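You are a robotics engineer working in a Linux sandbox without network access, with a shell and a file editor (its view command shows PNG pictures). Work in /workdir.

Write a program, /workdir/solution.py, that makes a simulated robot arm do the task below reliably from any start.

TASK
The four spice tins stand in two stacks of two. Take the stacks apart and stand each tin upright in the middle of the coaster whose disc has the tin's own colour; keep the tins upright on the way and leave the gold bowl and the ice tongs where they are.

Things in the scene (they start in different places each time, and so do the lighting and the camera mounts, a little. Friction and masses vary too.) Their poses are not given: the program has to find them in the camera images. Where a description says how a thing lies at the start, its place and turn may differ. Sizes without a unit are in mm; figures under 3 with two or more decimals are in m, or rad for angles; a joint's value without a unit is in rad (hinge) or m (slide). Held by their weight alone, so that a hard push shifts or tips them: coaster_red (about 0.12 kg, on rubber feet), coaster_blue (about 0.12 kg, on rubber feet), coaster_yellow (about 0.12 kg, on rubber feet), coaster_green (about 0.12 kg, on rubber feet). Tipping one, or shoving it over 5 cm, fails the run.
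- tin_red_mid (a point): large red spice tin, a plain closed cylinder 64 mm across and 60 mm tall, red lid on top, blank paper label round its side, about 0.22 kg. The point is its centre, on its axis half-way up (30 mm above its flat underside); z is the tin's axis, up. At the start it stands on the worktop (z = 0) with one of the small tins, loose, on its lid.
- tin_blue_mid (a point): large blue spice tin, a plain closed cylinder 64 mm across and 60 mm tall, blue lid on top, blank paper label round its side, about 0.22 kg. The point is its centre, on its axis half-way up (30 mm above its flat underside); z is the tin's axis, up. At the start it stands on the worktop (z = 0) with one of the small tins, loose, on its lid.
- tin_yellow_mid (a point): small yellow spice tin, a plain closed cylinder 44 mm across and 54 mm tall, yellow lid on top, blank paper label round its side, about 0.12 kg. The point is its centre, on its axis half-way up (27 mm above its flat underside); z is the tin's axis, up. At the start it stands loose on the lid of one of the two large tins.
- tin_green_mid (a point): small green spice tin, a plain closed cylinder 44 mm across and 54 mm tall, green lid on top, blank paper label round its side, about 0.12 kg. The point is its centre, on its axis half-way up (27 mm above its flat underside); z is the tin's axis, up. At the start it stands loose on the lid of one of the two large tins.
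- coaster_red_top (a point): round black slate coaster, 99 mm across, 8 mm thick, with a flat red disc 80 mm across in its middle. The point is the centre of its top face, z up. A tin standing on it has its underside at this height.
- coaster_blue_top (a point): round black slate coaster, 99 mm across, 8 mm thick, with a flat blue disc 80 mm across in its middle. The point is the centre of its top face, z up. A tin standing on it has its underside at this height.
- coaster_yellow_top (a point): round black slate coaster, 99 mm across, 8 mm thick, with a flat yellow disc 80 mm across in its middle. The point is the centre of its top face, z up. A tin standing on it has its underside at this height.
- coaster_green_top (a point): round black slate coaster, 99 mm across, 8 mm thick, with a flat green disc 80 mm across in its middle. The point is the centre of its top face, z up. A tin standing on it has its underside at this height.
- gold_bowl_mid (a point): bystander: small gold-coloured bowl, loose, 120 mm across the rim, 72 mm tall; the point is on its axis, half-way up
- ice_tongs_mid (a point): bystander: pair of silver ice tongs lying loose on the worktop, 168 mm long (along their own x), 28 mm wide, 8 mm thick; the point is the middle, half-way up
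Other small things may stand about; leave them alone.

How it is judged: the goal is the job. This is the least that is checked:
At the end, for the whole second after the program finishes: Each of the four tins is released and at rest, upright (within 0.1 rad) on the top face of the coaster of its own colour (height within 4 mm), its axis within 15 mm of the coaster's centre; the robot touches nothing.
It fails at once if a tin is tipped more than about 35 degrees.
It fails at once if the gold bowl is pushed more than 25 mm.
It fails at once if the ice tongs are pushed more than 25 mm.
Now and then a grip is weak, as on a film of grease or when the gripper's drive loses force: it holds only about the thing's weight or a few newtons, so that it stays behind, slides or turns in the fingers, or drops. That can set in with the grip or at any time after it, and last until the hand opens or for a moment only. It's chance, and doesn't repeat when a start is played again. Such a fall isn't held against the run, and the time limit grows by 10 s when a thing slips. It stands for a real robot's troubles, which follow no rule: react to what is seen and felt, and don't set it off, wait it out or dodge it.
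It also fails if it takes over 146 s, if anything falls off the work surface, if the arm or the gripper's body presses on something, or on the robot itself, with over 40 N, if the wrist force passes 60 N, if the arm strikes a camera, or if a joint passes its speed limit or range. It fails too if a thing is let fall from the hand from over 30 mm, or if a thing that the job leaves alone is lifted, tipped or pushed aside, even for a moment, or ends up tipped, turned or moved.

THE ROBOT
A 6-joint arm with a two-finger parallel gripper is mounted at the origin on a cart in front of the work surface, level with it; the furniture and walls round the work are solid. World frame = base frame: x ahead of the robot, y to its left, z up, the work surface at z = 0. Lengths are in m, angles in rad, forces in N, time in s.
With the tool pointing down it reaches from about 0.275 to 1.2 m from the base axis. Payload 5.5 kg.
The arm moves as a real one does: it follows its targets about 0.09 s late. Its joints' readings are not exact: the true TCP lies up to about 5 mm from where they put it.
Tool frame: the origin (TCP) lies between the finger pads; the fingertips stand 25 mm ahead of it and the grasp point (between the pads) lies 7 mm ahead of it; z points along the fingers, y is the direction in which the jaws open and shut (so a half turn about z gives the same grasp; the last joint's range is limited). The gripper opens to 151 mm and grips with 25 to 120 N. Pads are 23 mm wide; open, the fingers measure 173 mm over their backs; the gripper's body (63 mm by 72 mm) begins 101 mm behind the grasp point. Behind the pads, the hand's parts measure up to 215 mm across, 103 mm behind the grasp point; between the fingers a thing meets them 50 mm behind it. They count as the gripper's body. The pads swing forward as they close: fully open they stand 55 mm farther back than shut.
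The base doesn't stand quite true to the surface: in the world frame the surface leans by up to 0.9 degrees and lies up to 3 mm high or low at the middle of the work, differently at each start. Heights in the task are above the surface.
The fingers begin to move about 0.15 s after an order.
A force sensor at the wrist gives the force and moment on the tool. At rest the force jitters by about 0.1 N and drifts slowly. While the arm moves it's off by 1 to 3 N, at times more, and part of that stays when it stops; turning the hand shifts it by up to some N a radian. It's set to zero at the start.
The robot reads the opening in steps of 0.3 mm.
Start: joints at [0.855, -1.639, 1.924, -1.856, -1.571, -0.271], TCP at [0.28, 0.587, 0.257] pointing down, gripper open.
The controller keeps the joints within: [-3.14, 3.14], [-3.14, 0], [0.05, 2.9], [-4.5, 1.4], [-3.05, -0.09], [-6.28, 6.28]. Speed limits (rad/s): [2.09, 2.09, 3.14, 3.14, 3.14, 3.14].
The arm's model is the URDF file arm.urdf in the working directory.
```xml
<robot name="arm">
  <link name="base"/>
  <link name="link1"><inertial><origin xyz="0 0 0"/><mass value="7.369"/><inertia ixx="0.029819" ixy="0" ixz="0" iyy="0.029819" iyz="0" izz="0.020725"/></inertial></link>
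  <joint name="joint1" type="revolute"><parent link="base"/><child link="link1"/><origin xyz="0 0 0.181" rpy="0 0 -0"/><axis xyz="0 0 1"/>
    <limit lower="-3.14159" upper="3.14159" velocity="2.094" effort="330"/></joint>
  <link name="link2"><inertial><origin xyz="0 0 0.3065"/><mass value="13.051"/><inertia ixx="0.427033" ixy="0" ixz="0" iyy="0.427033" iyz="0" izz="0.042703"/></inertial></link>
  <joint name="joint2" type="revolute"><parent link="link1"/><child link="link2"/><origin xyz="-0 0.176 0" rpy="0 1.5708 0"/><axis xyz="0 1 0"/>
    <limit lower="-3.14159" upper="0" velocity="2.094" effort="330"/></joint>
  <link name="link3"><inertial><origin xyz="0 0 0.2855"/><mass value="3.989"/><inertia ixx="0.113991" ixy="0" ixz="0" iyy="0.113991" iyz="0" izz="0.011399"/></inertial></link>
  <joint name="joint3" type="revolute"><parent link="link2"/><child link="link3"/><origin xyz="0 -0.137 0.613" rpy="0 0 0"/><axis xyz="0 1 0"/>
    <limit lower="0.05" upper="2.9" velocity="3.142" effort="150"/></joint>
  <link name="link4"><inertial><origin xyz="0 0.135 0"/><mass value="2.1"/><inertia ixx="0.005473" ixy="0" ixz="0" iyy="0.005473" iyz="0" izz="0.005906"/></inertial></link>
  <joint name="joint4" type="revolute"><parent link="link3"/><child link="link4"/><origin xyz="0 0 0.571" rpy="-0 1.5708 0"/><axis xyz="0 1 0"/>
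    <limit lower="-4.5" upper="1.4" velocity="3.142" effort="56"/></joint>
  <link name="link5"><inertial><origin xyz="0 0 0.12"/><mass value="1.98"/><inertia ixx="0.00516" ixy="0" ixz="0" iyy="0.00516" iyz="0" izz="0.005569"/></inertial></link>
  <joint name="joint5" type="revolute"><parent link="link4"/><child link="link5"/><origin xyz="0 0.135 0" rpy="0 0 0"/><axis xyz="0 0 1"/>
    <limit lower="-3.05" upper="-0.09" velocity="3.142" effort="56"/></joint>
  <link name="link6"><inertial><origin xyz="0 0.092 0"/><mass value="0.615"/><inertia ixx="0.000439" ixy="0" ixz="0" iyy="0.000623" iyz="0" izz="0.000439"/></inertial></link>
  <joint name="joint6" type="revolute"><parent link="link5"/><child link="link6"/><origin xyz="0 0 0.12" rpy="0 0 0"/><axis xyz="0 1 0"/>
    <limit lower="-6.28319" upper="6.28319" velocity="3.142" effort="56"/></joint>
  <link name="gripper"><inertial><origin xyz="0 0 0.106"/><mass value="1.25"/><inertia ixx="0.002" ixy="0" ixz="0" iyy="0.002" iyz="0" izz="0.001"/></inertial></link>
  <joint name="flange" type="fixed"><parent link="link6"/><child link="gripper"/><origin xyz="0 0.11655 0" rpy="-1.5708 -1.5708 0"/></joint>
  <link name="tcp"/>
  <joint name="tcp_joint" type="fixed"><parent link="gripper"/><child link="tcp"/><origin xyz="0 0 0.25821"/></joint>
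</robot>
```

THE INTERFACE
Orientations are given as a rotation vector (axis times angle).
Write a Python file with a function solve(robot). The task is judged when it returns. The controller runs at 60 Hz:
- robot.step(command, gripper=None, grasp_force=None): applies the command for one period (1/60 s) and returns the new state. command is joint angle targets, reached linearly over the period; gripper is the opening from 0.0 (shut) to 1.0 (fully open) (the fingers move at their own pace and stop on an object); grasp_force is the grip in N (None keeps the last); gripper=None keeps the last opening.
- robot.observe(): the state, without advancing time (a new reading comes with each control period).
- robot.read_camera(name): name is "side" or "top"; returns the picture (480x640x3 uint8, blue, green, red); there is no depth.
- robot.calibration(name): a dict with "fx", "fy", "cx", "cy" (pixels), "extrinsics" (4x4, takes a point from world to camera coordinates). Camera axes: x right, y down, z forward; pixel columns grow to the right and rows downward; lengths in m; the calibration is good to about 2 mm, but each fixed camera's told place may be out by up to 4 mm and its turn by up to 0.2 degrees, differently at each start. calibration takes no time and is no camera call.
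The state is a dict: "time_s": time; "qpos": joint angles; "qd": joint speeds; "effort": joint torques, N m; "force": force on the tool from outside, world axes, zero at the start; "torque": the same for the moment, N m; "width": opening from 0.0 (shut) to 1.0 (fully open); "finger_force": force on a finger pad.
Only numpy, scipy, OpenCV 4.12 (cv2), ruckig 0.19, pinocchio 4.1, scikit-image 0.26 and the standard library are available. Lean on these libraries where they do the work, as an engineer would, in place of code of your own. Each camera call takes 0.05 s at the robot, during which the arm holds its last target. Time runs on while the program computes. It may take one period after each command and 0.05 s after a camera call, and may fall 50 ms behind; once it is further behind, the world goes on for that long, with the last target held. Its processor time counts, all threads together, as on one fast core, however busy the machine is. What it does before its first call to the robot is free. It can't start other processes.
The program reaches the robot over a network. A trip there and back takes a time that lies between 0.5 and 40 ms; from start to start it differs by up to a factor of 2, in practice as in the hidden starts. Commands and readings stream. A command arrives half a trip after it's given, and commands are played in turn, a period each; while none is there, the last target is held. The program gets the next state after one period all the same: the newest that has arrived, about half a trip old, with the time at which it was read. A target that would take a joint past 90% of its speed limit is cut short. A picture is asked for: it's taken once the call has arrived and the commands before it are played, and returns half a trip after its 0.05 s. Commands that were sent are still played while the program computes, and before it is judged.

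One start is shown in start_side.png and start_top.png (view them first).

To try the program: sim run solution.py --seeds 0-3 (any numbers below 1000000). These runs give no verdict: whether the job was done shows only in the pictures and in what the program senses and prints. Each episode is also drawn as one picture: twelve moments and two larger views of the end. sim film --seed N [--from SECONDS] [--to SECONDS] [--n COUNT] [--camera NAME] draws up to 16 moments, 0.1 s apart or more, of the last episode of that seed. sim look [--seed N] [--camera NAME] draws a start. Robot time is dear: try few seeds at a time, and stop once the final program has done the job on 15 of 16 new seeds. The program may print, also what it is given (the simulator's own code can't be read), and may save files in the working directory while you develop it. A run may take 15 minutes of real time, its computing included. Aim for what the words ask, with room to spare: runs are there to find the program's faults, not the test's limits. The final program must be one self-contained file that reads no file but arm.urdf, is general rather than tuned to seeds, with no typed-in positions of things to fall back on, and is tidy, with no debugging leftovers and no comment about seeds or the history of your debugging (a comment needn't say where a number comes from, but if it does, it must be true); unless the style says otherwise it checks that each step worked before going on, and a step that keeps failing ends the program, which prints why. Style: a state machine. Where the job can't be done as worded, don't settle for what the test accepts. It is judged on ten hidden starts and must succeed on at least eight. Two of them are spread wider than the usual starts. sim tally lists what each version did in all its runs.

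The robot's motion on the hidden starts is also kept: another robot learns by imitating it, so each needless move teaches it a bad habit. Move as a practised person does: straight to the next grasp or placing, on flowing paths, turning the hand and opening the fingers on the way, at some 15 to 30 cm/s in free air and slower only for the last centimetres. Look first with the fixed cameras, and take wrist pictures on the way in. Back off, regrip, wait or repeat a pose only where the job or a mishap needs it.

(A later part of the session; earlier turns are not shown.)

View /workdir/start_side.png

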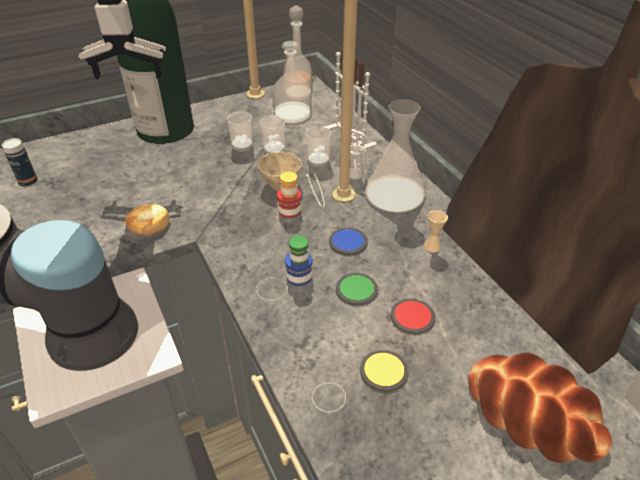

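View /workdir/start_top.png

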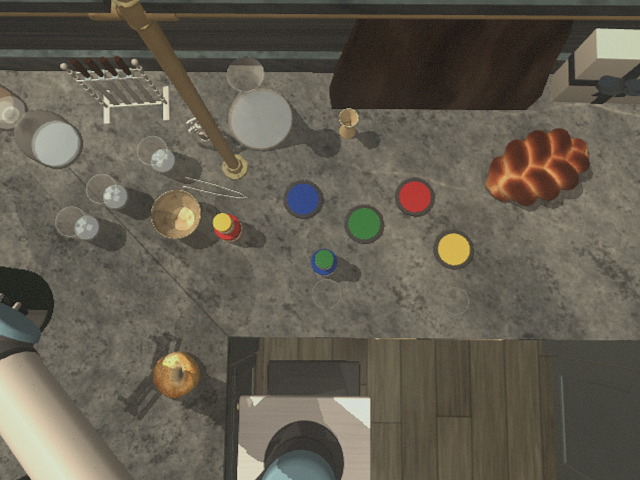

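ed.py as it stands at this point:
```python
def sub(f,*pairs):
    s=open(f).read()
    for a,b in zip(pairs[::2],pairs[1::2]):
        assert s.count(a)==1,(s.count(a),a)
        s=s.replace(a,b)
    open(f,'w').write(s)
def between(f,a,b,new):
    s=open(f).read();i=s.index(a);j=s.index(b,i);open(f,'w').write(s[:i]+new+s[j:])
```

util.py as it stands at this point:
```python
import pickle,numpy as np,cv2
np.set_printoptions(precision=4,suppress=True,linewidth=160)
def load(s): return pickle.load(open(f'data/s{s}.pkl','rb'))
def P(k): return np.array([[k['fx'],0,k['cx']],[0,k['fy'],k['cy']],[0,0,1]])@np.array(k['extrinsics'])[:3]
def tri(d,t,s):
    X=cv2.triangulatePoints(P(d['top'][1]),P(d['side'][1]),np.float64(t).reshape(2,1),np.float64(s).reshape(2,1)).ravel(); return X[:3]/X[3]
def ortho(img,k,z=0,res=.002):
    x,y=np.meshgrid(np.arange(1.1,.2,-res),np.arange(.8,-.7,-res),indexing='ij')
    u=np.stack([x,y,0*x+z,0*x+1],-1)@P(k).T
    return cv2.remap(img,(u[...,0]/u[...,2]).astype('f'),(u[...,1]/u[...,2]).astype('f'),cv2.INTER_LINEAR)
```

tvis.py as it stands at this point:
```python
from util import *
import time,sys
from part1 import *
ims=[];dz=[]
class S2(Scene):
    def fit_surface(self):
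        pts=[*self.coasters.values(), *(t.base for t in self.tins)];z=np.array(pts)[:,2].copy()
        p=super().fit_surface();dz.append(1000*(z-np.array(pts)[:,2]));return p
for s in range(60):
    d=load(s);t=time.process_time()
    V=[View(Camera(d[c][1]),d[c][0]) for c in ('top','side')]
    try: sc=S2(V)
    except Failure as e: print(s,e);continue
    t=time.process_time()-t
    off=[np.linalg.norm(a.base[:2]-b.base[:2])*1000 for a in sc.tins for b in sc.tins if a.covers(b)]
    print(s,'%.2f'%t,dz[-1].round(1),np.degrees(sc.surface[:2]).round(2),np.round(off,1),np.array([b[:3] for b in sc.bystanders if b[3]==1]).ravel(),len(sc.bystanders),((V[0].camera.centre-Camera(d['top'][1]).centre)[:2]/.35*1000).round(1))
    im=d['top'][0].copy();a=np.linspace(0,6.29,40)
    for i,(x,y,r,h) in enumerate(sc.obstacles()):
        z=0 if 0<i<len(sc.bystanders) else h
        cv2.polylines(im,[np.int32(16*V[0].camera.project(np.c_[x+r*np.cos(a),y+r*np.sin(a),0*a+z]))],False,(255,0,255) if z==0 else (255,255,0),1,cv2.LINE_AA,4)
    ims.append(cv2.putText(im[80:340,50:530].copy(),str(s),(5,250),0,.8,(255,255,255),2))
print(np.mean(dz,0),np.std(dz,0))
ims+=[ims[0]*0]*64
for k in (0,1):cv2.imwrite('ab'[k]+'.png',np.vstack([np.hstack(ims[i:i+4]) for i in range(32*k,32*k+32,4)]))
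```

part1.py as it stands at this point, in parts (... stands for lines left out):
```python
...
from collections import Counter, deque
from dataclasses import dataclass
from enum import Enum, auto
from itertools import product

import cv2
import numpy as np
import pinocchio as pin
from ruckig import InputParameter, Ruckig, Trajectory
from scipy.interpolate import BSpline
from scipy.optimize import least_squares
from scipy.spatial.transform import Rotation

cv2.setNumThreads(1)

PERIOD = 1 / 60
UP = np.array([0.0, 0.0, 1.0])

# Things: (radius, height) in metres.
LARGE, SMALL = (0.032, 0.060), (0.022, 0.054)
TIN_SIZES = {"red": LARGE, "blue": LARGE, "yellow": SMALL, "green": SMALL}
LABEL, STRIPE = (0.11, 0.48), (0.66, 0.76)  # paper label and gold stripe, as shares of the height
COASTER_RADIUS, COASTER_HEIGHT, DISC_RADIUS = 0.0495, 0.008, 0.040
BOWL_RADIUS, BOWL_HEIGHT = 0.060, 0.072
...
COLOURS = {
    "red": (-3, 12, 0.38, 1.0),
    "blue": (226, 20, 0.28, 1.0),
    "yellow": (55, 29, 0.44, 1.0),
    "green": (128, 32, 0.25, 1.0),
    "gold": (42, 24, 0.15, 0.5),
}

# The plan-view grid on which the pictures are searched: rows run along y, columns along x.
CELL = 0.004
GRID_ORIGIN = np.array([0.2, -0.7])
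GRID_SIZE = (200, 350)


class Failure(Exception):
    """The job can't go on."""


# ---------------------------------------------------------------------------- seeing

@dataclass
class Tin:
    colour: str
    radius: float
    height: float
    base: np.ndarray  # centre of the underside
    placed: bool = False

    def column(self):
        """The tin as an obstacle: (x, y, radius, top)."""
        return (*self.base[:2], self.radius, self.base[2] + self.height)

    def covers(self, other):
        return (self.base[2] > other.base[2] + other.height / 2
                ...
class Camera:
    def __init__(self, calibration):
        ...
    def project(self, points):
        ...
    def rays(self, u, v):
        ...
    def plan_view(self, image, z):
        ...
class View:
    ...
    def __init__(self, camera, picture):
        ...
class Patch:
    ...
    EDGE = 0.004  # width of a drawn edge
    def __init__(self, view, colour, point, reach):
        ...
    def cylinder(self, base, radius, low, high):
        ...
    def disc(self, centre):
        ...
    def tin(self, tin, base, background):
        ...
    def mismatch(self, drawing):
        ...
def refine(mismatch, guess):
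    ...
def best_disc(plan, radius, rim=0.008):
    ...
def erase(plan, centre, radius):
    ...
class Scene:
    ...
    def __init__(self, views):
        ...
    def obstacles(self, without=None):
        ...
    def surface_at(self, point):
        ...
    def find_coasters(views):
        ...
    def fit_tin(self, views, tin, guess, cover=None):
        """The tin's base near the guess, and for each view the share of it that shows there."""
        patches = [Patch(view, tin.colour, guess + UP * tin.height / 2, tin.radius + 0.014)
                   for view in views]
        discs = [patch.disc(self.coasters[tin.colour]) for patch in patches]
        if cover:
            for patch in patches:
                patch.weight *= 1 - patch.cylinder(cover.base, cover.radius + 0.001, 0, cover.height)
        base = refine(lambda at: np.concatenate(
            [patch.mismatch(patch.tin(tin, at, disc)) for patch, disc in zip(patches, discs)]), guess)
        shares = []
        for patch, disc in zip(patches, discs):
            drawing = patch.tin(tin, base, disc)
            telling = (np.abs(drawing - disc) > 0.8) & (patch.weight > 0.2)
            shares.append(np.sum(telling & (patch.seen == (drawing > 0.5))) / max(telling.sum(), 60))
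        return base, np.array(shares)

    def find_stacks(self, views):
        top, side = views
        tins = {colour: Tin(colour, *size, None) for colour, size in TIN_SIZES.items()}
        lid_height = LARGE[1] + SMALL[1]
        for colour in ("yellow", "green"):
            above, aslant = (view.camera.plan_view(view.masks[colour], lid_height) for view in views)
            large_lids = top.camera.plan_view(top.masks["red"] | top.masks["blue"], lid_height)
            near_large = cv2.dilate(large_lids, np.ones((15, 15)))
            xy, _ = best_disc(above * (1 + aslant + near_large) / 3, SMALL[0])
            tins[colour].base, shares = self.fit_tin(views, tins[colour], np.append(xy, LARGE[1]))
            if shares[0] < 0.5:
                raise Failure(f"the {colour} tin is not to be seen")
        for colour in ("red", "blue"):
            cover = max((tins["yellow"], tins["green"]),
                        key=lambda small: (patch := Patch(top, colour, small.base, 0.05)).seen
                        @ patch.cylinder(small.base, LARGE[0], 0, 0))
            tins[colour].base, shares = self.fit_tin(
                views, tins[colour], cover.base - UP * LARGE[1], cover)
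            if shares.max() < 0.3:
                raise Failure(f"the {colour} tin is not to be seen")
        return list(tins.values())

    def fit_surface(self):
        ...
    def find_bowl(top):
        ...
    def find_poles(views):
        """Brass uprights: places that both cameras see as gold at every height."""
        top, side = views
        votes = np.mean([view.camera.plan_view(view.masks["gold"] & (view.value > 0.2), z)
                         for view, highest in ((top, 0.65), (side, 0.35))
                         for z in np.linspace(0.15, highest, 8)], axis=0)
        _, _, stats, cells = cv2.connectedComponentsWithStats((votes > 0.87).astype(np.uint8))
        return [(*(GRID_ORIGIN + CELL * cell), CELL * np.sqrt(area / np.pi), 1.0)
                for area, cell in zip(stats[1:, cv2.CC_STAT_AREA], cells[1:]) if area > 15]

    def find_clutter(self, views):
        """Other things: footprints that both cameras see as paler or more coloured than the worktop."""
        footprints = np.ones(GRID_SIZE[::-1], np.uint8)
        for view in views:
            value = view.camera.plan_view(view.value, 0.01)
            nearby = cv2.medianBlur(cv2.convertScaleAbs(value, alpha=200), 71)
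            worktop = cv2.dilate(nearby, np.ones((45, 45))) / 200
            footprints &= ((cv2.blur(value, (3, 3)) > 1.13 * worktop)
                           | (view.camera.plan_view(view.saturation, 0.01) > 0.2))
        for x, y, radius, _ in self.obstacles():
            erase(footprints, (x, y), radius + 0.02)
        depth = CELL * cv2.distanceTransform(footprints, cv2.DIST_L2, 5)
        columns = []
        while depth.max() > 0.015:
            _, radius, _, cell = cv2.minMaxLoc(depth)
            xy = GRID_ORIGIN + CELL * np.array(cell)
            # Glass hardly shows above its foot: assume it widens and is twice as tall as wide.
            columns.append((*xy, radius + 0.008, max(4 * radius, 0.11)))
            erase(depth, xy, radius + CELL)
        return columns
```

```bash
cd /workdir; python3 - <<'E'
from ed import *
f='part1.py'
between(f,"        _, _, stats, cells","    def find_clutter",'''        sections = (votes > 0.87).astype(np.uint8)
        depth = CELL * cv2.distanceTransform(sections, cv2.DIST_L2, 5)
        count, labels, stats, cells = cv2.connectedComponentsWithStats(sections)
        return [(*(GRID_ORIGIN + CELL * cells[i]), depth[labels == i].max(), 1.0)
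                for i in range(1, count) if stats[i, cv2.CC_STAT_AREA] > 15]

''')
sub(f,"alpha=200), 71)","alpha=200), 121) / 200","cv2.dilate(nearby, np.ones((45, 45))) / 200","np.maximum(nearby, np.percentile(nearby, 75))",
"    placed: bool = False\n","    placed: bool = False  # set down on its coaster\n    confirmed: bool = False  # and seen there\n",
"""

class Failure""","""
# The hand.
FULL_OPENING = 0.151
FINGER_LINK = 0.080  # the pads swing back on links of this length as they open
TIP_AHEAD, PAD_AHEAD = 0.025, 0.007  # fingertips and middle of the pads ahead of the TCP, when shut
FINGER_GAP = 0.013  # between an open finger and the tin
GRIP_HEIGHT = 0.036  # of the middle of the pads above the tin's underside
GRIP_FORCE = 30.0

# Motion.
COMFORT, LEAST_CLEARANCE = 0.028, 0.002
SPEED, TURN_RATE, CORNER_ACCELERATION = 0.28, 1.3, 1.0
ARRIVAL_SPEED, CREEP_SPEED = 0.08, 0.009
CREEP_ABOVE, CREEP_BELOW = 0.003, 0.008  # the span round the expected touchdown
TOUCH_FORCE, KNOCK_FORCE = 3.5, 20.0

CENTRED = 0.011  # a tin seen farther than this from its coaster's centre is set down again
ATTEMPTS = 4


class Failure""")
E
cat > part2.py <<'E'


# -------------------------------------------------------------------------- planning

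def rotations(poses):
    """The tool's rotation matrices for an array of poses."""
    yaw, lean = poses[..., 3], poses[..., 4]
    ahead = np.stack([np.cos(yaw) * np.sin(lean), np.sin(yaw) * np.sin(lean), -np.cos(lean)], axis=-1)
    jaw = np.stack([np.sin(yaw), -np.cos(yaw), np.zeros_like(yaw)], axis=-1)
    return np.stack([np.cross(jaw, ahead), jaw, ahead], axis=-1)


def setback(opening):
    return FINGER_LINK - np.sqrt(FINGER_LINK ** 2 - (opening / 2) ** 2)


def open_for(tin):
    return 2 * (tin.radius + FINGER_GAP)


def holding(tin, point, yaw, lean):
    """The poses at which the pads, shut on the tin, have their middle at the point."""
    poses = np.stack(np.broadcast_arrays(*point, yaw, lean), axis=-1)
    poses[..., :3] -= (PAD_AHEAD - setback(2 * tin.radius)) * rotations(poses)[..., 2]
    return poses


def hand_balls(poses, opening):
    """Centres and radii of balls that fill the fingers, the gripper's body and the wrist."""
    tip, half = TIP_AHEAD - setback(opening), opening / 2
    finger = [(x, half + 0.006, tip - 0.005, 0.006) for x in (-0.006, 0.006)]
    finger += [(0, half + 0.017, tip - back, 0.017) for back in (0.052, 0.075, 0.098)]
    finger += [(0, half / 2 + 0.017, -0.1, 0.018)]
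    body = [(0, 0, -back, 0.046) for back in (0.125, 0.18, 0.25, 0.33, 0.41)]
    balls = np.array(finger + [(x, -y, z, r) for x, y, z, r in finger] + body)
    turn = rotations(poses)
    centres = poses[..., None, :3] + balls[:, :3] @ turn.swapaxes(-1, -2)

    joint6 = poses[..., :3] - 0.375 * turn[..., 2]
    pan = np.arctan2(joint6[..., 1], joint6[..., 0]) - np.arcsin(
        0.174 / np.maximum(np.hypot(joint6[..., 0], joint6[..., 1]), 0.174))
    axis4 = np.stack([-np.sin(pan), np.cos(pan), np.zeros_like(pan)], axis=-1)
    axis5 = np.cross(turn[..., 2], axis4)
    joint5 = joint6 - 0.12 * axis5 / np.linalg.norm(axis5, axis=-1, keepdims=True)
    wrist = np.stack([joint5 + along * axis4 for along in (0.01, -0.07, -0.145)], axis=-2)
    return np.concatenate([centres, wrist], axis=-2), np.append(balls[:, 3], [0.06] * 3)


def gaps(points, obstacles, girth=0.0):
    """Signed distance to each obstacle from each point, or from a level disc round it."""
    x, y, z = np.moveaxis(points.astype(np.float32), -1, 0)[..., None]
    ox, oy, radius, top = obstacles.astype(np.float32).T
    beside, above = np.sqrt((x - ox) ** 2 + (y - oy) ** 2) - radius - girth, z - top
    return np.where((beside > 0) & (above > 0), np.sqrt(beside ** 2 + above ** 2), np.maximum(beside, above))


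def clearances(poses, opening, obstacles, load=None):
    """Distance to each obstacle from the hand, and from the tin it carries, at each pose."""
    centres, radii = hand_balls(poses, opening)
    clear = (gaps(centres, obstacles) - radii[:, None].astype(np.float32)).min(axis=-2)
    if load:
        clear = np.minimum(clear, gaps(poses[..., :3] - UP * GRIP_HEIGHT, obstacles, load.radius))
    return clear


def crowding(clear):
    """The cost of coming close to things, as the length of detour that it is worth avoiding."""
    return 1.5 * (np.maximum(1 - clear / COMFORT, 0) ** 3).sum(axis=-1)


@dataclass
class Transfer:
    tin: Tin
    pick: np.ndarray
    place: np.ndarray
    cost: float


def plan_transfer(scene, tin, hand):
    """The turn and lean that give most room at both ends for least turning; None if there is no room."""
    obstacles = scene.obstacles(without=tin)
    yaws = hand[3] + np.radians(np.arange(-200, 201, 8))
    yaws = yaws[np.abs(yaws) < 4.5]
    leans = np.radians(np.arange(-24, 25, 6))[:, None]
    picks, places = (holding(tin, base + UP * GRIP_HEIGHT, yaws, leans)
                     for base in (tin.base, scene.coasters[tin.colour]))
    at_pick, at_place = (clearances(poses, open_for(tin), obstacles) for poses in (picks, places))
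    cost = ((crowding(at_pick) + 0.04 * np.abs(yaws - hand[3]) + 0.4 * np.abs(leans))[:, :, None]
            + crowding(at_place)[:, None, :] + 0.05 * np.abs(yaws[:, None] - yaws))
    lean, i, j = np.unravel_index(cost.argmin(), cost.shape)
    if min(at_pick[lean, i].min(), at_place[lean, j].min()) < LEAST_CLEARANCE:
        return None
    return Transfer(tin, picks[lean, i], places[lean, j],
                    cost.min() + np.linalg.norm(tin.base[:2] - hand[:2]))


def spline(controls, samples):
    count = controls.shape[-2]
    knots = np.r_[0, 0, 0, np.linspace(0, 1, count - 2), 1, 1, 1]
    return BSpline.design_matrix(np.linspace(0, 1, samples), knots, 3).toarray() @ controls


def plan_arch(start, goal, rise, drop, opening, obstacles, load=None):
    """A smooth path that leaves upward, passes over or round the obstacles and arrives downward."""
    across = goal[:2] - start[:2]
    span = max(np.linalg.norm(across), 1e-6)
    sideways = np.array([-across[1], across[0], 0, 0, 0]) / span
    share = min(0.3, 0.1 / span)
    swerves = [(0, 0)] + [(s * a, s * b) for s in (-0.14, -0.08, -0.04, 0.04, 0.08, 0.14)
                          for a, b in ((1, 1), (1, 0.3), (0.3, 1))]
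    arches = []
    for height, (first, second) in product((0, 0.1, 0.12, 0.14, 0.16, 0.18, 0.2), swerves):
        out, back = start.copy(), goal.copy()
        out[2], back[2] = max(start[2] + rise, height), max(goal[2] + drop, height)
        step = share * (back - out)
        arches.append([start, (start + 2 * out) / 3, out, out + step + first * sideways,
                       back - step + second * sideways, back, (goal + 2 * back) / 3, goal])
    arches = np.array(arches)
    paths = spline(arches, 44)
    near = gaps(np.linspace(start[:3], goal[:3], 8) * (1, 1, 0), obstacles).min(axis=0) < 0.24
    clear = clearances(paths[:, 4:-4], opening, obstacles[near], load).min(axis=1)
    lengths = np.linalg.norm(np.diff(paths[..., :3], axis=1), axis=2).sum(axis=1)
    best = np.argmin(lengths + crowding(clear))
    if clear[best].min(initial=1.0) < LEAST_CLEARANCE:
        raise Failure("there is no free way for the hand")
    return spline(arches[best], 400)


def timed(path, landing=False):
    """The path as one pose per period, slower in bends and at the end; a landing ends in a creep."""
    if landing:
        below = path[-1] - (0, 0, CREEP_BELOW, 0, 0)
        path = np.vstack([path, np.linspace(path[-1], below, 10)[1:]])
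    steps = np.diff(path, axis=0)
    lengths = np.linalg.norm(steps[:, :3], axis=1) + 1e-9
    to_go = lengths.sum() - lengths.cumsum()
    bend = np.linalg.norm(np.gradient(steps[:, :3] / lengths[:, None], axis=0), axis=1) / lengths
    speed = np.clip(np.sqrt(CORNER_ACCELERATION / (bend + 1e-9)), 0.04, SPEED)
    if landing:
        speed = np.minimum(speed, CREEP_SPEED + 5 * np.maximum(to_go - CREEP_BELOW - CREEP_ABOVE, 0))
    else:
        speed = np.minimum(speed, ARRIVAL_SPEED + 3 * to_go)
    turning = np.linalg.norm(steps[:, 3:] * (1, 2), axis=1) / TURN_RATE
    clock = np.append(0, np.maximum(lengths / speed, turning).cumsum())

    # Ruckig eases the path's own clock in and out.
    request, ease = InputParameter(1), Trajectory(1)
    request.current_position, request.target_position = [0.0], [clock[-1]]
    request.max_velocity, request.max_acceleration, request.max_jerk = [1.0], [3.5], [30.0]
    Ruckig(1).calculate(request, ease)
    ticks = [ease.at_time(t)[0][0] for t in np.arange(0, ease.duration + PERIOD, PERIOD)]
    poses = np.column_stack([np.interp(ticks, clock, column) for column in path.T])
    return uniform_filter1d(poses, 5, axis=0, mode="nearest")


# ---------------------------------------------------------------------------- moving

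class Outcome(Enum):
    ARRIVED = auto()
    TOUCHED = auto()
    KNOCKED = auto()
    DROPPED = auto()


class Arm:
    def __init__(self, robot):
        self.model = pin.buildModelFromUrdf("arm.urdf")
        self.data = self.model.createData()
        self.tcp = self.model.getFrameId("tcp")
        self.robot = robot
        self.state = robot.observe()
        self.joints = np.array(self.state["qpos"])
        self.opening = self.width
        self.forces = deque([self.state["force"]], maxlen=12)
        frame = self.frame(self.joints)
        self.pose = np.r_[frame.translation, np.arctan2(frame.rotation[1, 0], frame.rotation[0, 0]), 0]

    @property
    def width(self):
        return self.state["width"] * FULL_OPENING

    def frame(self, joints):
        pin.framesForwardKinematics(self.model, self.data, np.asarray(joints))
        return self.data.oMf[self.tcp]

    def step(self, pose=None):
        if pose is not None:
            self.pose = np.array(pose)
            target = pin.SE3(rotations(self.pose), self.pose[:3])
            for _ in range(2):
                error = pin.log6(self.frame(self.joints).actInv(target)).vector
                jacobian = pin.computeFrameJacobian(self.model, self.data, self.joints, self.tcp)
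                self.joints = self.joints + np.linalg.solve(jacobian, error)
        self.state = self.robot.step(self.joints, min(self.opening / FULL_OPENING, 1.0), GRIP_FORCE)
        self.forces.append(self.state["force"])

    def order_fingers(self, opening):
        self.opening = opening
        self.step()

    def wait_for(self, condition, seconds):
        for _ in range(round(seconds / PERIOD)):
            self.step()
            if condition():
                return True
        return False

    def holds(self, tin):
        return abs(self.width - 2 * tin.radius) < 0.005

    def follow(self, path, load=None, opening=None):
        """Run along the path, setting the opening half-way; a load is lowered until it lands."""
        poses = timed(path, landing=load is not None)
        for i, pose in enumerate(poses):
            if opening is not None and i == len(poses) // 3:
                self.opening = opening
            self.step(pose)
            push = self.state["force"] - np.median(self.forces, axis=0)
            if load and not self.holds(load):
                self.brake(poses[i:])
                return Outcome.DROPPED
            if load and i > len(poses) / 3 and np.hypot(*(pose - path[-1])[:2]) < 0.004 and push[2] > TOUCH_FORCE:
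                self.stop_at_contact(poses[:i + 1])
                return Outcome.TOUCHED
            if i > 20 and min(np.linalg.norm(push), np.linalg.norm(self.state["force"])) > KNOCK_FORCE:
                self.stop_at_contact(poses[:i + 1])
                return Outcome.KNOCKED
        return Outcome.ARRIVED

    def brake(self, ahead):
        for tick in np.linspace(1, 0, 14).cumsum():
            self.step([np.interp(tick, np.arange(len(ahead)), column) for column in ahead.T])

    def stop_at_contact(self, behind):
        """Take the target back to where the lagging arm is, so that it doesn't press on."""
        here = self.frame(self.state["qpos"]).translation
        self.step(min(behind[-20:], key=lambda pose: np.linalg.norm(pose[:3] - here)))


# --------------------------------------------------------------------------- the job

class State(Enum):
    SURVEY = auto()
    CHOOSE = auto()
    REACH = auto()
    GRIP = auto()
    CARRY = auto()
    RELEASE = auto()
    RECOVER = auto()
    INSPECT = auto()
    DONE = auto()


class Job:
    """Each state has a method of its name, which does one step, checks it and returns the next state."""

    def __init__(self, robot):
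        self.robot = robot
        self.arm = Arm(robot)
        self.cameras = {name: Camera(robot.calibration(name)) for name in ("top", "side")}
        self.scene = self.transfer = self.tin = None
        self.attempts = Counter()

    def run(self):
        state = State.SURVEY
        try:
            while state is not State.DONE:
                state = getattr(self, state.name.lower())()
            print("Done: all four tins stand on their coasters.")
        except Failure as failure:
            print(f"Stopped in {state.name}: {failure}.")

    def look(self):
        return [View(camera, self.robot.read_camera(name)) for name, camera in self.cameras.items()]

    def check_placed(self, tins):
        views = self.look() if tins else None
        for tin in tins:
            coaster = self.scene.coasters[tin.colour]
            base = self.scene.sight(views, tin, tin.base)
            if base is not None:
                tin.base = base
                offset = np.linalg.norm((base - coaster)[:2])
                tin.placed = tin.confirmed = offset < CENTRED
                print(f"The {tin.colour} tin stands {1000 * offset:.1f} mm from its coaster's centre.")

    def survey(self):
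        self.scene = Scene(self.look())
        return State.CHOOSE

    def choose(self):
        tins = self.scene.tins
        waiting = [tin for tin in tins if not tin.placed]
        if not waiting:
            return State.INSPECT
        transfers = [plan_transfer(self.scene, tin, self.arm.pose) for tin in waiting
                     if not any(other.covers(tin) for other in tins)]
        if not any(transfers):
            raise Failure("there is no room for the hand at any remaining tin")
        self.transfer = min(filter(None, transfers), key=lambda transfer: transfer.cost)
        self.tin = self.transfer.tin
        self.attempts[self.tin.colour] += 1
        if self.attempts[self.tin.colour] > ATTEMPTS:
            raise Failure(f"the {self.tin.colour} tin is not in place after {ATTEMPTS} attempts")
        return State.REACH

    def reach(self):
        arm, opening = self.arm, open_for(self.tin)
        rise = np.clip(0.115 - arm.pose[2], 0, 0.07)
        path = plan_arch(arm.pose, self.transfer.pick, rise, 0.07, max(opening, min(arm.opening, .09)), self.scene.obstacles())
        if arm.follow(path, opening=opening) is Outcome.ARRIVED:
            return State.GRIP
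        print(f"The hand met something on the way to the {self.tin.colour} tin.")
        return State.RECOVER

    def grip(self):
        arm = self.arm
        arm.order_fingers(0.0)
        self.check_placed([tin for tin in self.scene.tins if tin.placed and not tin.confirmed])
        if arm.wait_for(lambda: arm.holds(self.tin) and arm.state["finger_force"] > 0.6 * GRIP_FORCE, 1.0):
            return State.CARRY
        print(f"No firm grip on the {self.tin.colour} tin.")
        return State.RECOVER

    def carry(self):
        arm, tin = self.arm, self.tin
        path = plan_arch(arm.pose, self.transfer.place, 0.04, 0.04, 2 * tin.radius,
                         self.scene.obstacles(without=tin), load=tin)
        outcome = arm.follow(path, load=tin)
        if outcome is Outcome.TOUCHED:
            return State.RELEASE
        print(outcome)
        return State.RECOVER

    def release(self):
        arm, tin = self.arm, self.tin
        arm.order_fingers(open_for(tin))
        if not arm.wait_for(lambda: arm.width > 2 * tin.radius + 0.004, 1.5):
            raise Failure("the fingers don't open")
        tin.base, tin.placed = self.scene.coasters[tin.colour].copy(), True
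        return State.CHOOSE

    def recover(self):
        self.arm.wait_for(lambda: False, 1)
        self.look()
        raise Failure("mishap")

    def inspect(self):
        self.arm.follow(np.linspace(self.arm.pose, self.arm.pose + (0, 0, 0.09, 0, 0), 50))
        self.check_placed(self.scene.tins)
        return State.DONE


def solve(robot):
    Job(robot).run()
E
python3 - <<'E'
from ed import *
f='part1.py'
sub(f,"from scipy.spatial.transform import Rotation\n","","from scipy.optimize","from scipy.ndimage import uniform_filter1d\nfrom scipy.optimize",
"    def find_stacks",'''    def sight(self, views, tin, guess):
        """The base of a tin that stands near the guess and at its height; None if no view shows that."""
        fits = [self.fit_tin([view], tin, guess) for view in views]
        seen = [base for base, shares in fits if shares[0] > 0.85]
        return np.mean(seen, axis=0) if seen else None

    def find_stacks''')
between(f,"        base = refine(lambda at: np.concatenate(\n","        shares = []",'''        free = 3 if len(views) > 1 else 2  # one view can't tell the height

        def mismatch(at):
            return np.concatenate([patch.mismatch(patch.tin(tin, np.append(at, guess[free:]), disc))
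                                   for patch, disc in zip(patches, discs)])

        base = np.append(refine(mismatch, guess[:free]), guess[free:])
''')
E
cat part1.py part2.py > solution.py; rm part1.py part2.py; sed -i 's/from part1/from solution/' tvis.py
cat > devtail.py <<'E'


import pickle, hashlib, time
def solve(robot):
    np.set_printoptions(precision=3,suppress=True,linewidth=200)
    log={'s':[],'im':[],'st':[]}
    class R:
        def __getattr__(s,n): return getattr(robot,n)
        def step(s,q,g,f):
            g=HOOK(job,g)
            st=robot.step(q,g,f);log['s'].append((st,job.arm.pose,g));return st
        def read_camera(s,n):
            im=robot.read_camera(n);log['im'].append((n,im));return im
    job=Job(R());log['cal']={c:robot.calibration(c) for c in ('top','side')}
    for st in list(State)[:-1]:
        def w(f=getattr(job,st.name.lower()),n=st.name):
            i=len(log['s']);log['st'].append((n,i));job.now=n;r=f();a=job.arm
            F=max([np.linalg.norm(s[0]['force']) for s in log['s'][i:]]+[0])
            if n=='GRIP': print(' grip %.1f'%a.state['time_s'],job.tin.colour,a.pose,'w %.1f ff %.0f F %.0f'%(a.width*1e3,a.state['finger_force'],F))
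            if n=='CARRY': print(' carry %.1f'%a.state['time_s'],r.name,a.pose,'dz %.1f F %.0f minff %.0f'%(1e3*(a.pose[2]-job.transfer.place[2]),F,min(s[0]['finger_force'] for s in log['s'][i:])))
            if n=='REACH' and F>8: print(' REACH FORCE',F)
            return r
        setattr(job,st.name.lower(),w)
    try: job.run()
    finally:
        h=hashlib.md5(np.array(log['cal']['top']['extrinsics']).tobytes()+str(len(log['s'])).encode()).hexdigest()[:6];print(' log',h);pickle.dump(log,open(f'data/log_{h}.pkl','wb'))
def HOOK(job,g): return g
E
cat > tplan.py <<'E'
from util import *
from solution import *
import solution,time
for s in range(60):
    d=load(s);sc=Scene([View(Camera(d[c][1]),d[c][0]) for c in ('top','side')])
    pose=np.array([.28,.587,.257,1.126,0]);out=[];T=0;op=.09;t0=time.process_time()
    try:
      for k in range(4):
        tr=min(filter(None,[plan_transfer(sc,t,pose) for t in sc.tins if not t.placed and not any(o.covers(t) for o in sc.tins)]),key=lambda t:t.cost);t=tr.tin
        p1=plan_arch(pose,tr.pick,np.clip(.115-pose[2],0,.07),.07,open_for(t),sc.obstacles())
        p2=plan_arch(tr.pick,tr.place,.04,.04,2*t.radius,sc.obstacles(t),t)
        T+=(len(timed(p1))+len(timed(p2,True)))/60
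        out.append('%s y%4d>%4d l%3d c%2d,%2d h%3d'%(t.colour[0],*np.degrees([tr.pick[3],tr.place[3],tr.pick[4]]),1e3*clearances(p1,open_for(t),sc.obstacles()).min(),1e3*clearances(p2[50:-50],2*t.radius,sc.obstacles(t),t).min(),1e3*p2[:,2].max()))
        pose=tr.place;t.base=sc.coasters[t.colour];t.placed=True
    except Exception as e: out.append(repr(e))
    print(s,' | '.join(out),'%.1f %.2f'%(T,time.process_time()-t0))
E
export OPENBLAS_NUM_THREADS=1; python3 tplan.py;python3 tvis.py | head -5
```

View /workdir/a.png

```text
0 y y  64>  64 l  0 c13,29 h139 | g y  64>  64 l  0 c13,31 h137 | r y  64>  64 l  0 c13,30 h 83 | b y  64>  64 l  0 c13,30 h 84 24.7 0.21
1 g y  64>  64 l  0 c13,31 h136 | y y  64>  64 l  0 c13,29 h135 | b y  64>  64 l  0 c13,30 h 81 | r y  64>  64 l  0 c13,19 h 84 24.7 0.20
2 g y  64>  64 l  0 c13,33 h146 | y y  64>  64 l  0 c13,24 h140 | b y  32>  32 l  0 c13,25 h 81 | r y  32>  32 l  0 c13,20 h 85 28.2 0.23
3 g y  64>  64 l  0 c13,33 h135 | y y  64>  64 l  0 c13,25 h134 | r y  64>  64 l  0 c13,30 h 82 | b y  64>  64 l  0 c13,30 h 82 22.9 0.23
4 g y  64>  64 l  0 c13,34 h135 | y y  64>  64 l  0 c13,25 h135 | r y  64>  64 l  0 c13,24 h120 | b y  64>  64 l  0 c13,28 h 82 23.3 0.21
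5 g y  64>  64 l  0 c13,27 h145 | y y 120> 120 l  0 c13,23 h139 | r y 120> 120 l  0 c13,24 h 88 | b y 120> 120 l  0 c13,31 h140 25.8 0.21
6 y y  64>  64 l  0 c13,26 h139 | g y  64>  64 l  0 c13,34 h137 | r y  64>  64 l  0 c13,30 h 82 | b y 112> 112 l  0 c13,23 h 84 26.9 0.20
7 g y  64>  64 l  0 c13,27 h141 | y y  64>  64 l  0 c13,29 h137 | r y  64>  64 l  0 c13,30 h 85 | b y  64>  64 l  0 c13,30 h 84 24.4 0.20
8 y y  40>  40 l  0 c13,24 h134 | g y  40>  40 l  0 c13,28 h134 | b y  40>  40 l  0 c13,30 h 82 | r y  24>  24 l  0 c13,27 h 84 25.1 0.20
9 y y  64>  64 l  0 c13,34 h136 | g y  64>  64 l  0 c13,33 h133 | r y  64>  64 l  0 c13,30 h 84 | b y  64>  64 l  0 c13,30 h 83 26.5 0.21
10 g y  64>  64 l  0 c13,27 h138 | r y  64>  64 l  0 c13,26 h 83 | y y  64>  64 l  0 c 3,32 h139 | b y  40>  32 l  0 c13,30 h140 28.1 0.22
11 y y  64>  64 l  0 c13,27 h138 | g y  64>  64 l  0 c13,26 h137 | r y  64>  64 l  0 c13,24 h 82 | b y  32>  32 l  0 c13,22 h 83 24.8 0.21
12 g y  64>  64 l  0 c13,22 h140 | y y  64>  64 l  0 c13,34 h137 | r y  64>  64 l  0 c13,21 h 83 | b y  64>  64 l  0 c13,30 h 84 26.6 0.22
13 g y  64>  64 l  0 c13,22 h142 | y y  64>  64 l  0 c13,34 h138 | r y  64>  64 l  0 c13,30 h 83 | b y  80>  80 l  0 c13,24 h140 26.6 0.22
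14 g y  64>  64 l  0 c13,34 h139 | y y  64>  64 l  0 c13,30 h137 | r y  80>  80 l  0 c13,30 h 84 | b y  80>  80 l  0 c13,30 h 85 24.7 0.21
15 y y  64>  64 l  0 c13,34 h139 | b y  40>  40 l  0 c13,30 h 84 | g y  16>  16 l  0 c 3,22 h137 | r y -15> -15 l  0 c13,22 h120 26.2 0.19
16 g y  64>  64 l  0 c13,23 h139 | y y  64>  64 l  0 c13,32 h136 | r y  64>  64 l  0 c13,30 h 83 | b y  64>  64 l  0 c13,22 h100 26.7 0.22
17 y y  64>  64 l  0 c13,23 h140 | g y  64>  64 l  0 c13,30 h137 | b y  48>  48 l  0 c13,30 h 83 | r y  64>  64 l  0 c13,31 h140 26.9 0.19
18 g y  64>  64 l  0 c13,33 h139 | y y  64>  64 l  0 c13,32 h138 | b y  64>  64 l  0 c13,30 h 83 | r y  64>  64 l  0 c13,30 h 84 26.5 0.21
19 y y  64>  64 l  0 c13,20 h140 | g y  64>  64 l  0 c13,28 h136 | r y  64>  64 l  0 c13,30 h 84 | b y  96>  96 l  0 c13,30 h 84 26.8 0.20
20 g y  64>  64 l  0 c13,23 h139 | y y  64>  64 l  0 c13,30 h136 | r y  64>  64 l  0 c13,30 h 83 | b y  64>  64 l  0 c13,23 h 86 24.8 0.19
21 y y  64>  64 l  0 c13,33 h143 | g y  64>  64 l  0 c13,33 h137 | b y  64>  64 l  0 c13,29 h 82 | r y  64>  64 l  0 c13,24 h 85 27.0 0.18
22 y y  64>  64 l  0 c13,26 h140 | g y  64>  64 l  0 c13,25 h140 | r y  64>  64 l  0 c13,30 h140 | b y  96>  96 l  0 c13,27 h140 30.5 0.22
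23 g y  64>  64 l  0 c13,30 h139 | y y  64>  64 l  0 c13,22 h137 | b y  64>  64 l  0 c13,30 h 84 | r y  64>  64 l  0 c13,30 h 82 24.6 0.22
24 g y  64>  64 l  0 c13,22 h141 | y y  64>  64 l  0 c13,27 h136 | r y  64>  64 l  0 c13,30 h 85 | b y  64>  64 l  0 c13,30 h 83 25.2 0.19
25 y y  64>  64 l  0 c13,28 h139 | g y  64>  64 l  0 c13,26 h136 | b y  64>  64 l  0 c13,30 h 83 | r y  64>  64 l  0 c13,30 h 84 24.4 0.19
26 g y  64>  64 l  0 c13,26 h141 | y y  32>  32 l  0 c13,26 h137 | b y   8>   8 l  0 c13,27 h 84 | r y   8>   8 l  0 c13,30 h140 25.7 0.21
27 g y  64>  64 l  0 c13,27 h139 | y y  64>  64 l  0 c13,33 h136 | r y  64>  64 l  0 c13,30 h 84 | b y  32>  32 l  0 c13,27 h 84 25.0 0.20
28 y y  64>  64 l  0 c13,25 h140 | g y  64>  64 l  0 c13,28 h136 | b y  64>  64 l  0 c13,30 h 85 | r y  64>  64 l  0 c13,31 h140 23.8 0.21
29 y y  64>  64 l  0 c13,34 h142 | g y  64>  64 l  0 c13,25 h138 | r y  96>  96 l  0 c13,30 h 85 | b y  96>  96 l  0 c13,34 h140 28.0 0.21
30 y y  64>  64 l  0 c13,23 h141 | g y  64>  64 l  0 c13,34 h138 | b y  64>  64 l  0 c13,30 h 84 | r y  64>  64 l  0 c13,30 h 83 26.9 0.24
31 y y  64>  64 l  0 c13,28 h139 | g y  64>  64 l  0 c13,27 h137 | r y  64>  64 l  0 c13,27 h 82 | b y 144> 144 l  0 c13,30 h140 25.0 0.19
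32 g y  64>  64 l  0 c13,33 h139 | y y  64>  64 l  0 c13,34 h139 | r y   0>   0 l  0 c13,30 h 84 | b y  -7>  -7 l  0 c13,21 h120 27.4 0.23
33 g y  64>  64 l  0 c13,22 h140 | y y  64>  64 l  0 c13,33 h137 | r y  64>  64 l  0 c13,30 h 83 | b y  48>  48 l  0 c13,30 h 84 24.3 0.21
34 y y  64>  64 l  0 c13,31 h138 | g y  64>  64 l  0 c13,32 h137 | b y  96>  96 l  0 c13,28 h120 | r y  96>  96 l  0 c13,22 h120 26.2 0.19
35 g y  64>  64 l  0 c13,32 h138 | y y  64>  64 l  0 c13,27 h136 | r y  40>  40 l  0 c13,24 h 83 | b y  40>  40 l  0 c13,22 h 83 23.3 0.20
36 y y  64>  64 l  0 c13,22 h141 | g y  64>  64 l  0 c13,33 h137 | b y  64>  64 l  0 c13,28 h 84 | r y  64>  64 l  0 c13,30 h 83 27.1 0.20
37 g y  64>  64 l  0 c13,27 h139 | y y  64>  64 l  0 c13,26 h137 | r y  64>  64 l  0 c13,30 h 82 | b y  80>  80 l  0 c13,30 h140 25.3 0.21
38 y y  64>  64 l  0 c13,26 h139 | g y  64>  64 l  0 c13,28 h135 | b y  64>  64 l  0 c13,30 h 82 | r y  48>  48 l  0 c13,30 h 84 24.3 0.19
39 g y  64>  64 l  0 c13,25 h139 | r y  64>  64 l  0 c13,24 h 84 | y y  56>  56 l  0 c 3,29 h138 | b y  -7>  -7 l  0 c13,30 h 86 27.2 0.20
40 y y  64>  64 l  0 c13,28 h143 | g y  64>  64 l  0 c13,27 h137 | r y  64>  64 l  0 c13,28 h140 | b y  64>  64 l  0 c13,27 h 84 26.2 0.22
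41 y y  64>  64 l  0 c13,29 h136 | b y  32>  32 l  0 c13,24 h 82 | g y  32>  32 l  0 c 3,22 h137 | r y  32>  32 l  0 c13,30 h 83 23.5 0.18
42 g y  64>  64 l  0 c13,21 h140 | y y  64>  64 l  0 c13,32 h137 | b y  64>  64 l  0 c13,30 h 82 | r y  80>  80 l  0 c13,29 h 83 27.9 0.19
43 y y  64>  64 l  0 c13,34 h139 | g y  64>  64 l  0 c13,34 h138 | b y  64>  64 l  0 c13,30 h 83 | r y  64>  64 l  0 c13,30 h 84 26.8 0.20
44 g y  64>  64 l  0 c13,26 h141 | y y  64>  64 l  0 c13,33 h138 | b y  64>  64 l  0 c13,30 h 83 | r y  80>  80 l  0 c13,30 h 85 27.1 0.22
45 y y  64>  64 l  0 c13,26 h139 | g y  64>  64 l  0 c13,33 h137 | b y  48>  48 l  0 c13,25 h 83 | r y  48>  48 l  0 c13,30 h 85 26.2 0.22
46 y y  64>  64 l  0 c13,29 h139 | g y  64>  64 l  0 c13,24 h136 | r y  64>  64 l  0 c13,30 h 84 | b y  64>  64 l  0 c13,30 h 84 24.6 0.21
47 y y  64>  64 l  0 c13,34 h141 | g y  64>  64 l  0 c13,30 h137 | b y  64>  64 l  0 c13,30 h 84 | r y  64>  64 l  0 c13,20 h120 26.4 0.20
48 y y  64>  64 l  0 c13,33 h138 | r y  64>  64 l  0 c13,24 h 83 | g y  64>  64 l  0 c 3,29 h137 | b y  64>  64 l  0 c13,30 h 83 24.6 0.20
49 y y  64>  64 l  0 c13,29 h139 | g y  64>  64 l  0 c13,27 h136 | b y  64>  64 l  0 c13,30 h 85 | r y  64>  64 l  0 c13,21 h120 24.0 0.20
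50 y y  64>  64 l  0 c13,34 h140 | g y  64>  64 l  0 c13,33 h136 | b y  64>  64 l  0 c13,30 h 84 | r y  64>  64 l  0 c13,30 h 84 25.8 0.21
51 y y  64>  64 l  0 c13,22 h138 | g y  80>  80 l  0 c13,24 h135 | r y  80>  80 l  0 c13,30 h 84 | b y  80>  80 l  0 c13,21 h120 23.7 0.21
52 g y  56>  56 l  0 c13,23 h137 | y y  56>  56 l  0 c13,25 h136 | r y  56>  56 l  0 c13,28 h 82 | b y  16>  16 l  0 c13,20 h 83 25.5 0.22
53 y y  64>  64 l  0 c13,30 h137 | b y  64>  64 l  0 c13,30 h 83 | g y  64>  64 l  0 c 3,28 h137 | r y  80>  80 l  0 c13,21 h120 26.2 0.19
54 y y  64>  64 l  0 c13,33 h137 | g y  64>  64 l  0 c13,24 h138 | r y  88>  88 l  0 c13,28 h 84 | b y  88>  88 l  0 c13,30 h 84 24.8 0.18
55 g y  64>  64 l  0 c13,29 h140 | y y  64>  64 l  0 c13,33 h137 | r y  48>  48 l  0 c13,30 h 85 | b y  48>  48 l  0 c13,33 h140 26.1 0.19
56 y y  64>  64 l  0 c13,24 h139 | r y  56>  56 l  0 c13,21 h 83 | g y  56>  56 l  0 c 3,28 h137 | b y  56>  56 l  0 c13,30 h 85 26.1 0.21
57 y y  64>  64 l  0 c13,33 h138 | g y  64>  64 l  0 c13,26 h138 | r y  72>  72 l  0 c13,30 h 85 | b y  72>  72 l  0 c13,24 h 83 26.3 0.20
58 g y  64>  64 l  0 c13,27 h139 | y y  64>  64 l  0 c13,25 h137 | r y  72>  72 l  0 c13,30 h 83 | b y  72>  72 l  0 c13,30 h 83 24.8 0.20
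59 y y  64>  64 l  0 c13,26 h138 | b y  64>  64 l  0 c13,29 h120 | g y  64>  64 l  0 c 3,28 h135 | r y  64>  64 l  0 c13,30 h 82 22.3 0.18
0 0.14 [ 0.2 -0.9  0.1 -0.2  0.1  1.1 -0.1 -0.1] [-0.51  0.43] [2.6 3.7] [0.7269 0.1885 0.0128] 38 [-5.2  2.2]
1 0.14 [ 0.5 -0.5 -0.1 -0.5  0.5  0.6  0.1 -0.6] [-0.81  0.19] [1.4 2. ] [0.726  0.1903 0.0144] 31 [ 4.6 -7.3]
2 0.15 [-0.4 -0.1  0.5 -0.4 -0.1 -0.1  0.   0.6] [0.27 0.82] [1.4 4.1] [0.723  0.1867 0.0128] 41 [-1.2  4.1]
3 0.12 [-0.9  0.  -0.2 -0.   1.6  0.   0.5 -0.4] [0.31 0.12] [3.4 2.5] [0.7252 0.1911 0.0128] 47 [-0.1 -1.3]
4 0.13 [-0.4  0.1 -1.1  0.4  0.8  1.5 -1.  -0.1] [-0.28  0.21] [1.6 2.7] [0.7219 0.189  0.0128] 38 [3.9 0.5]
```

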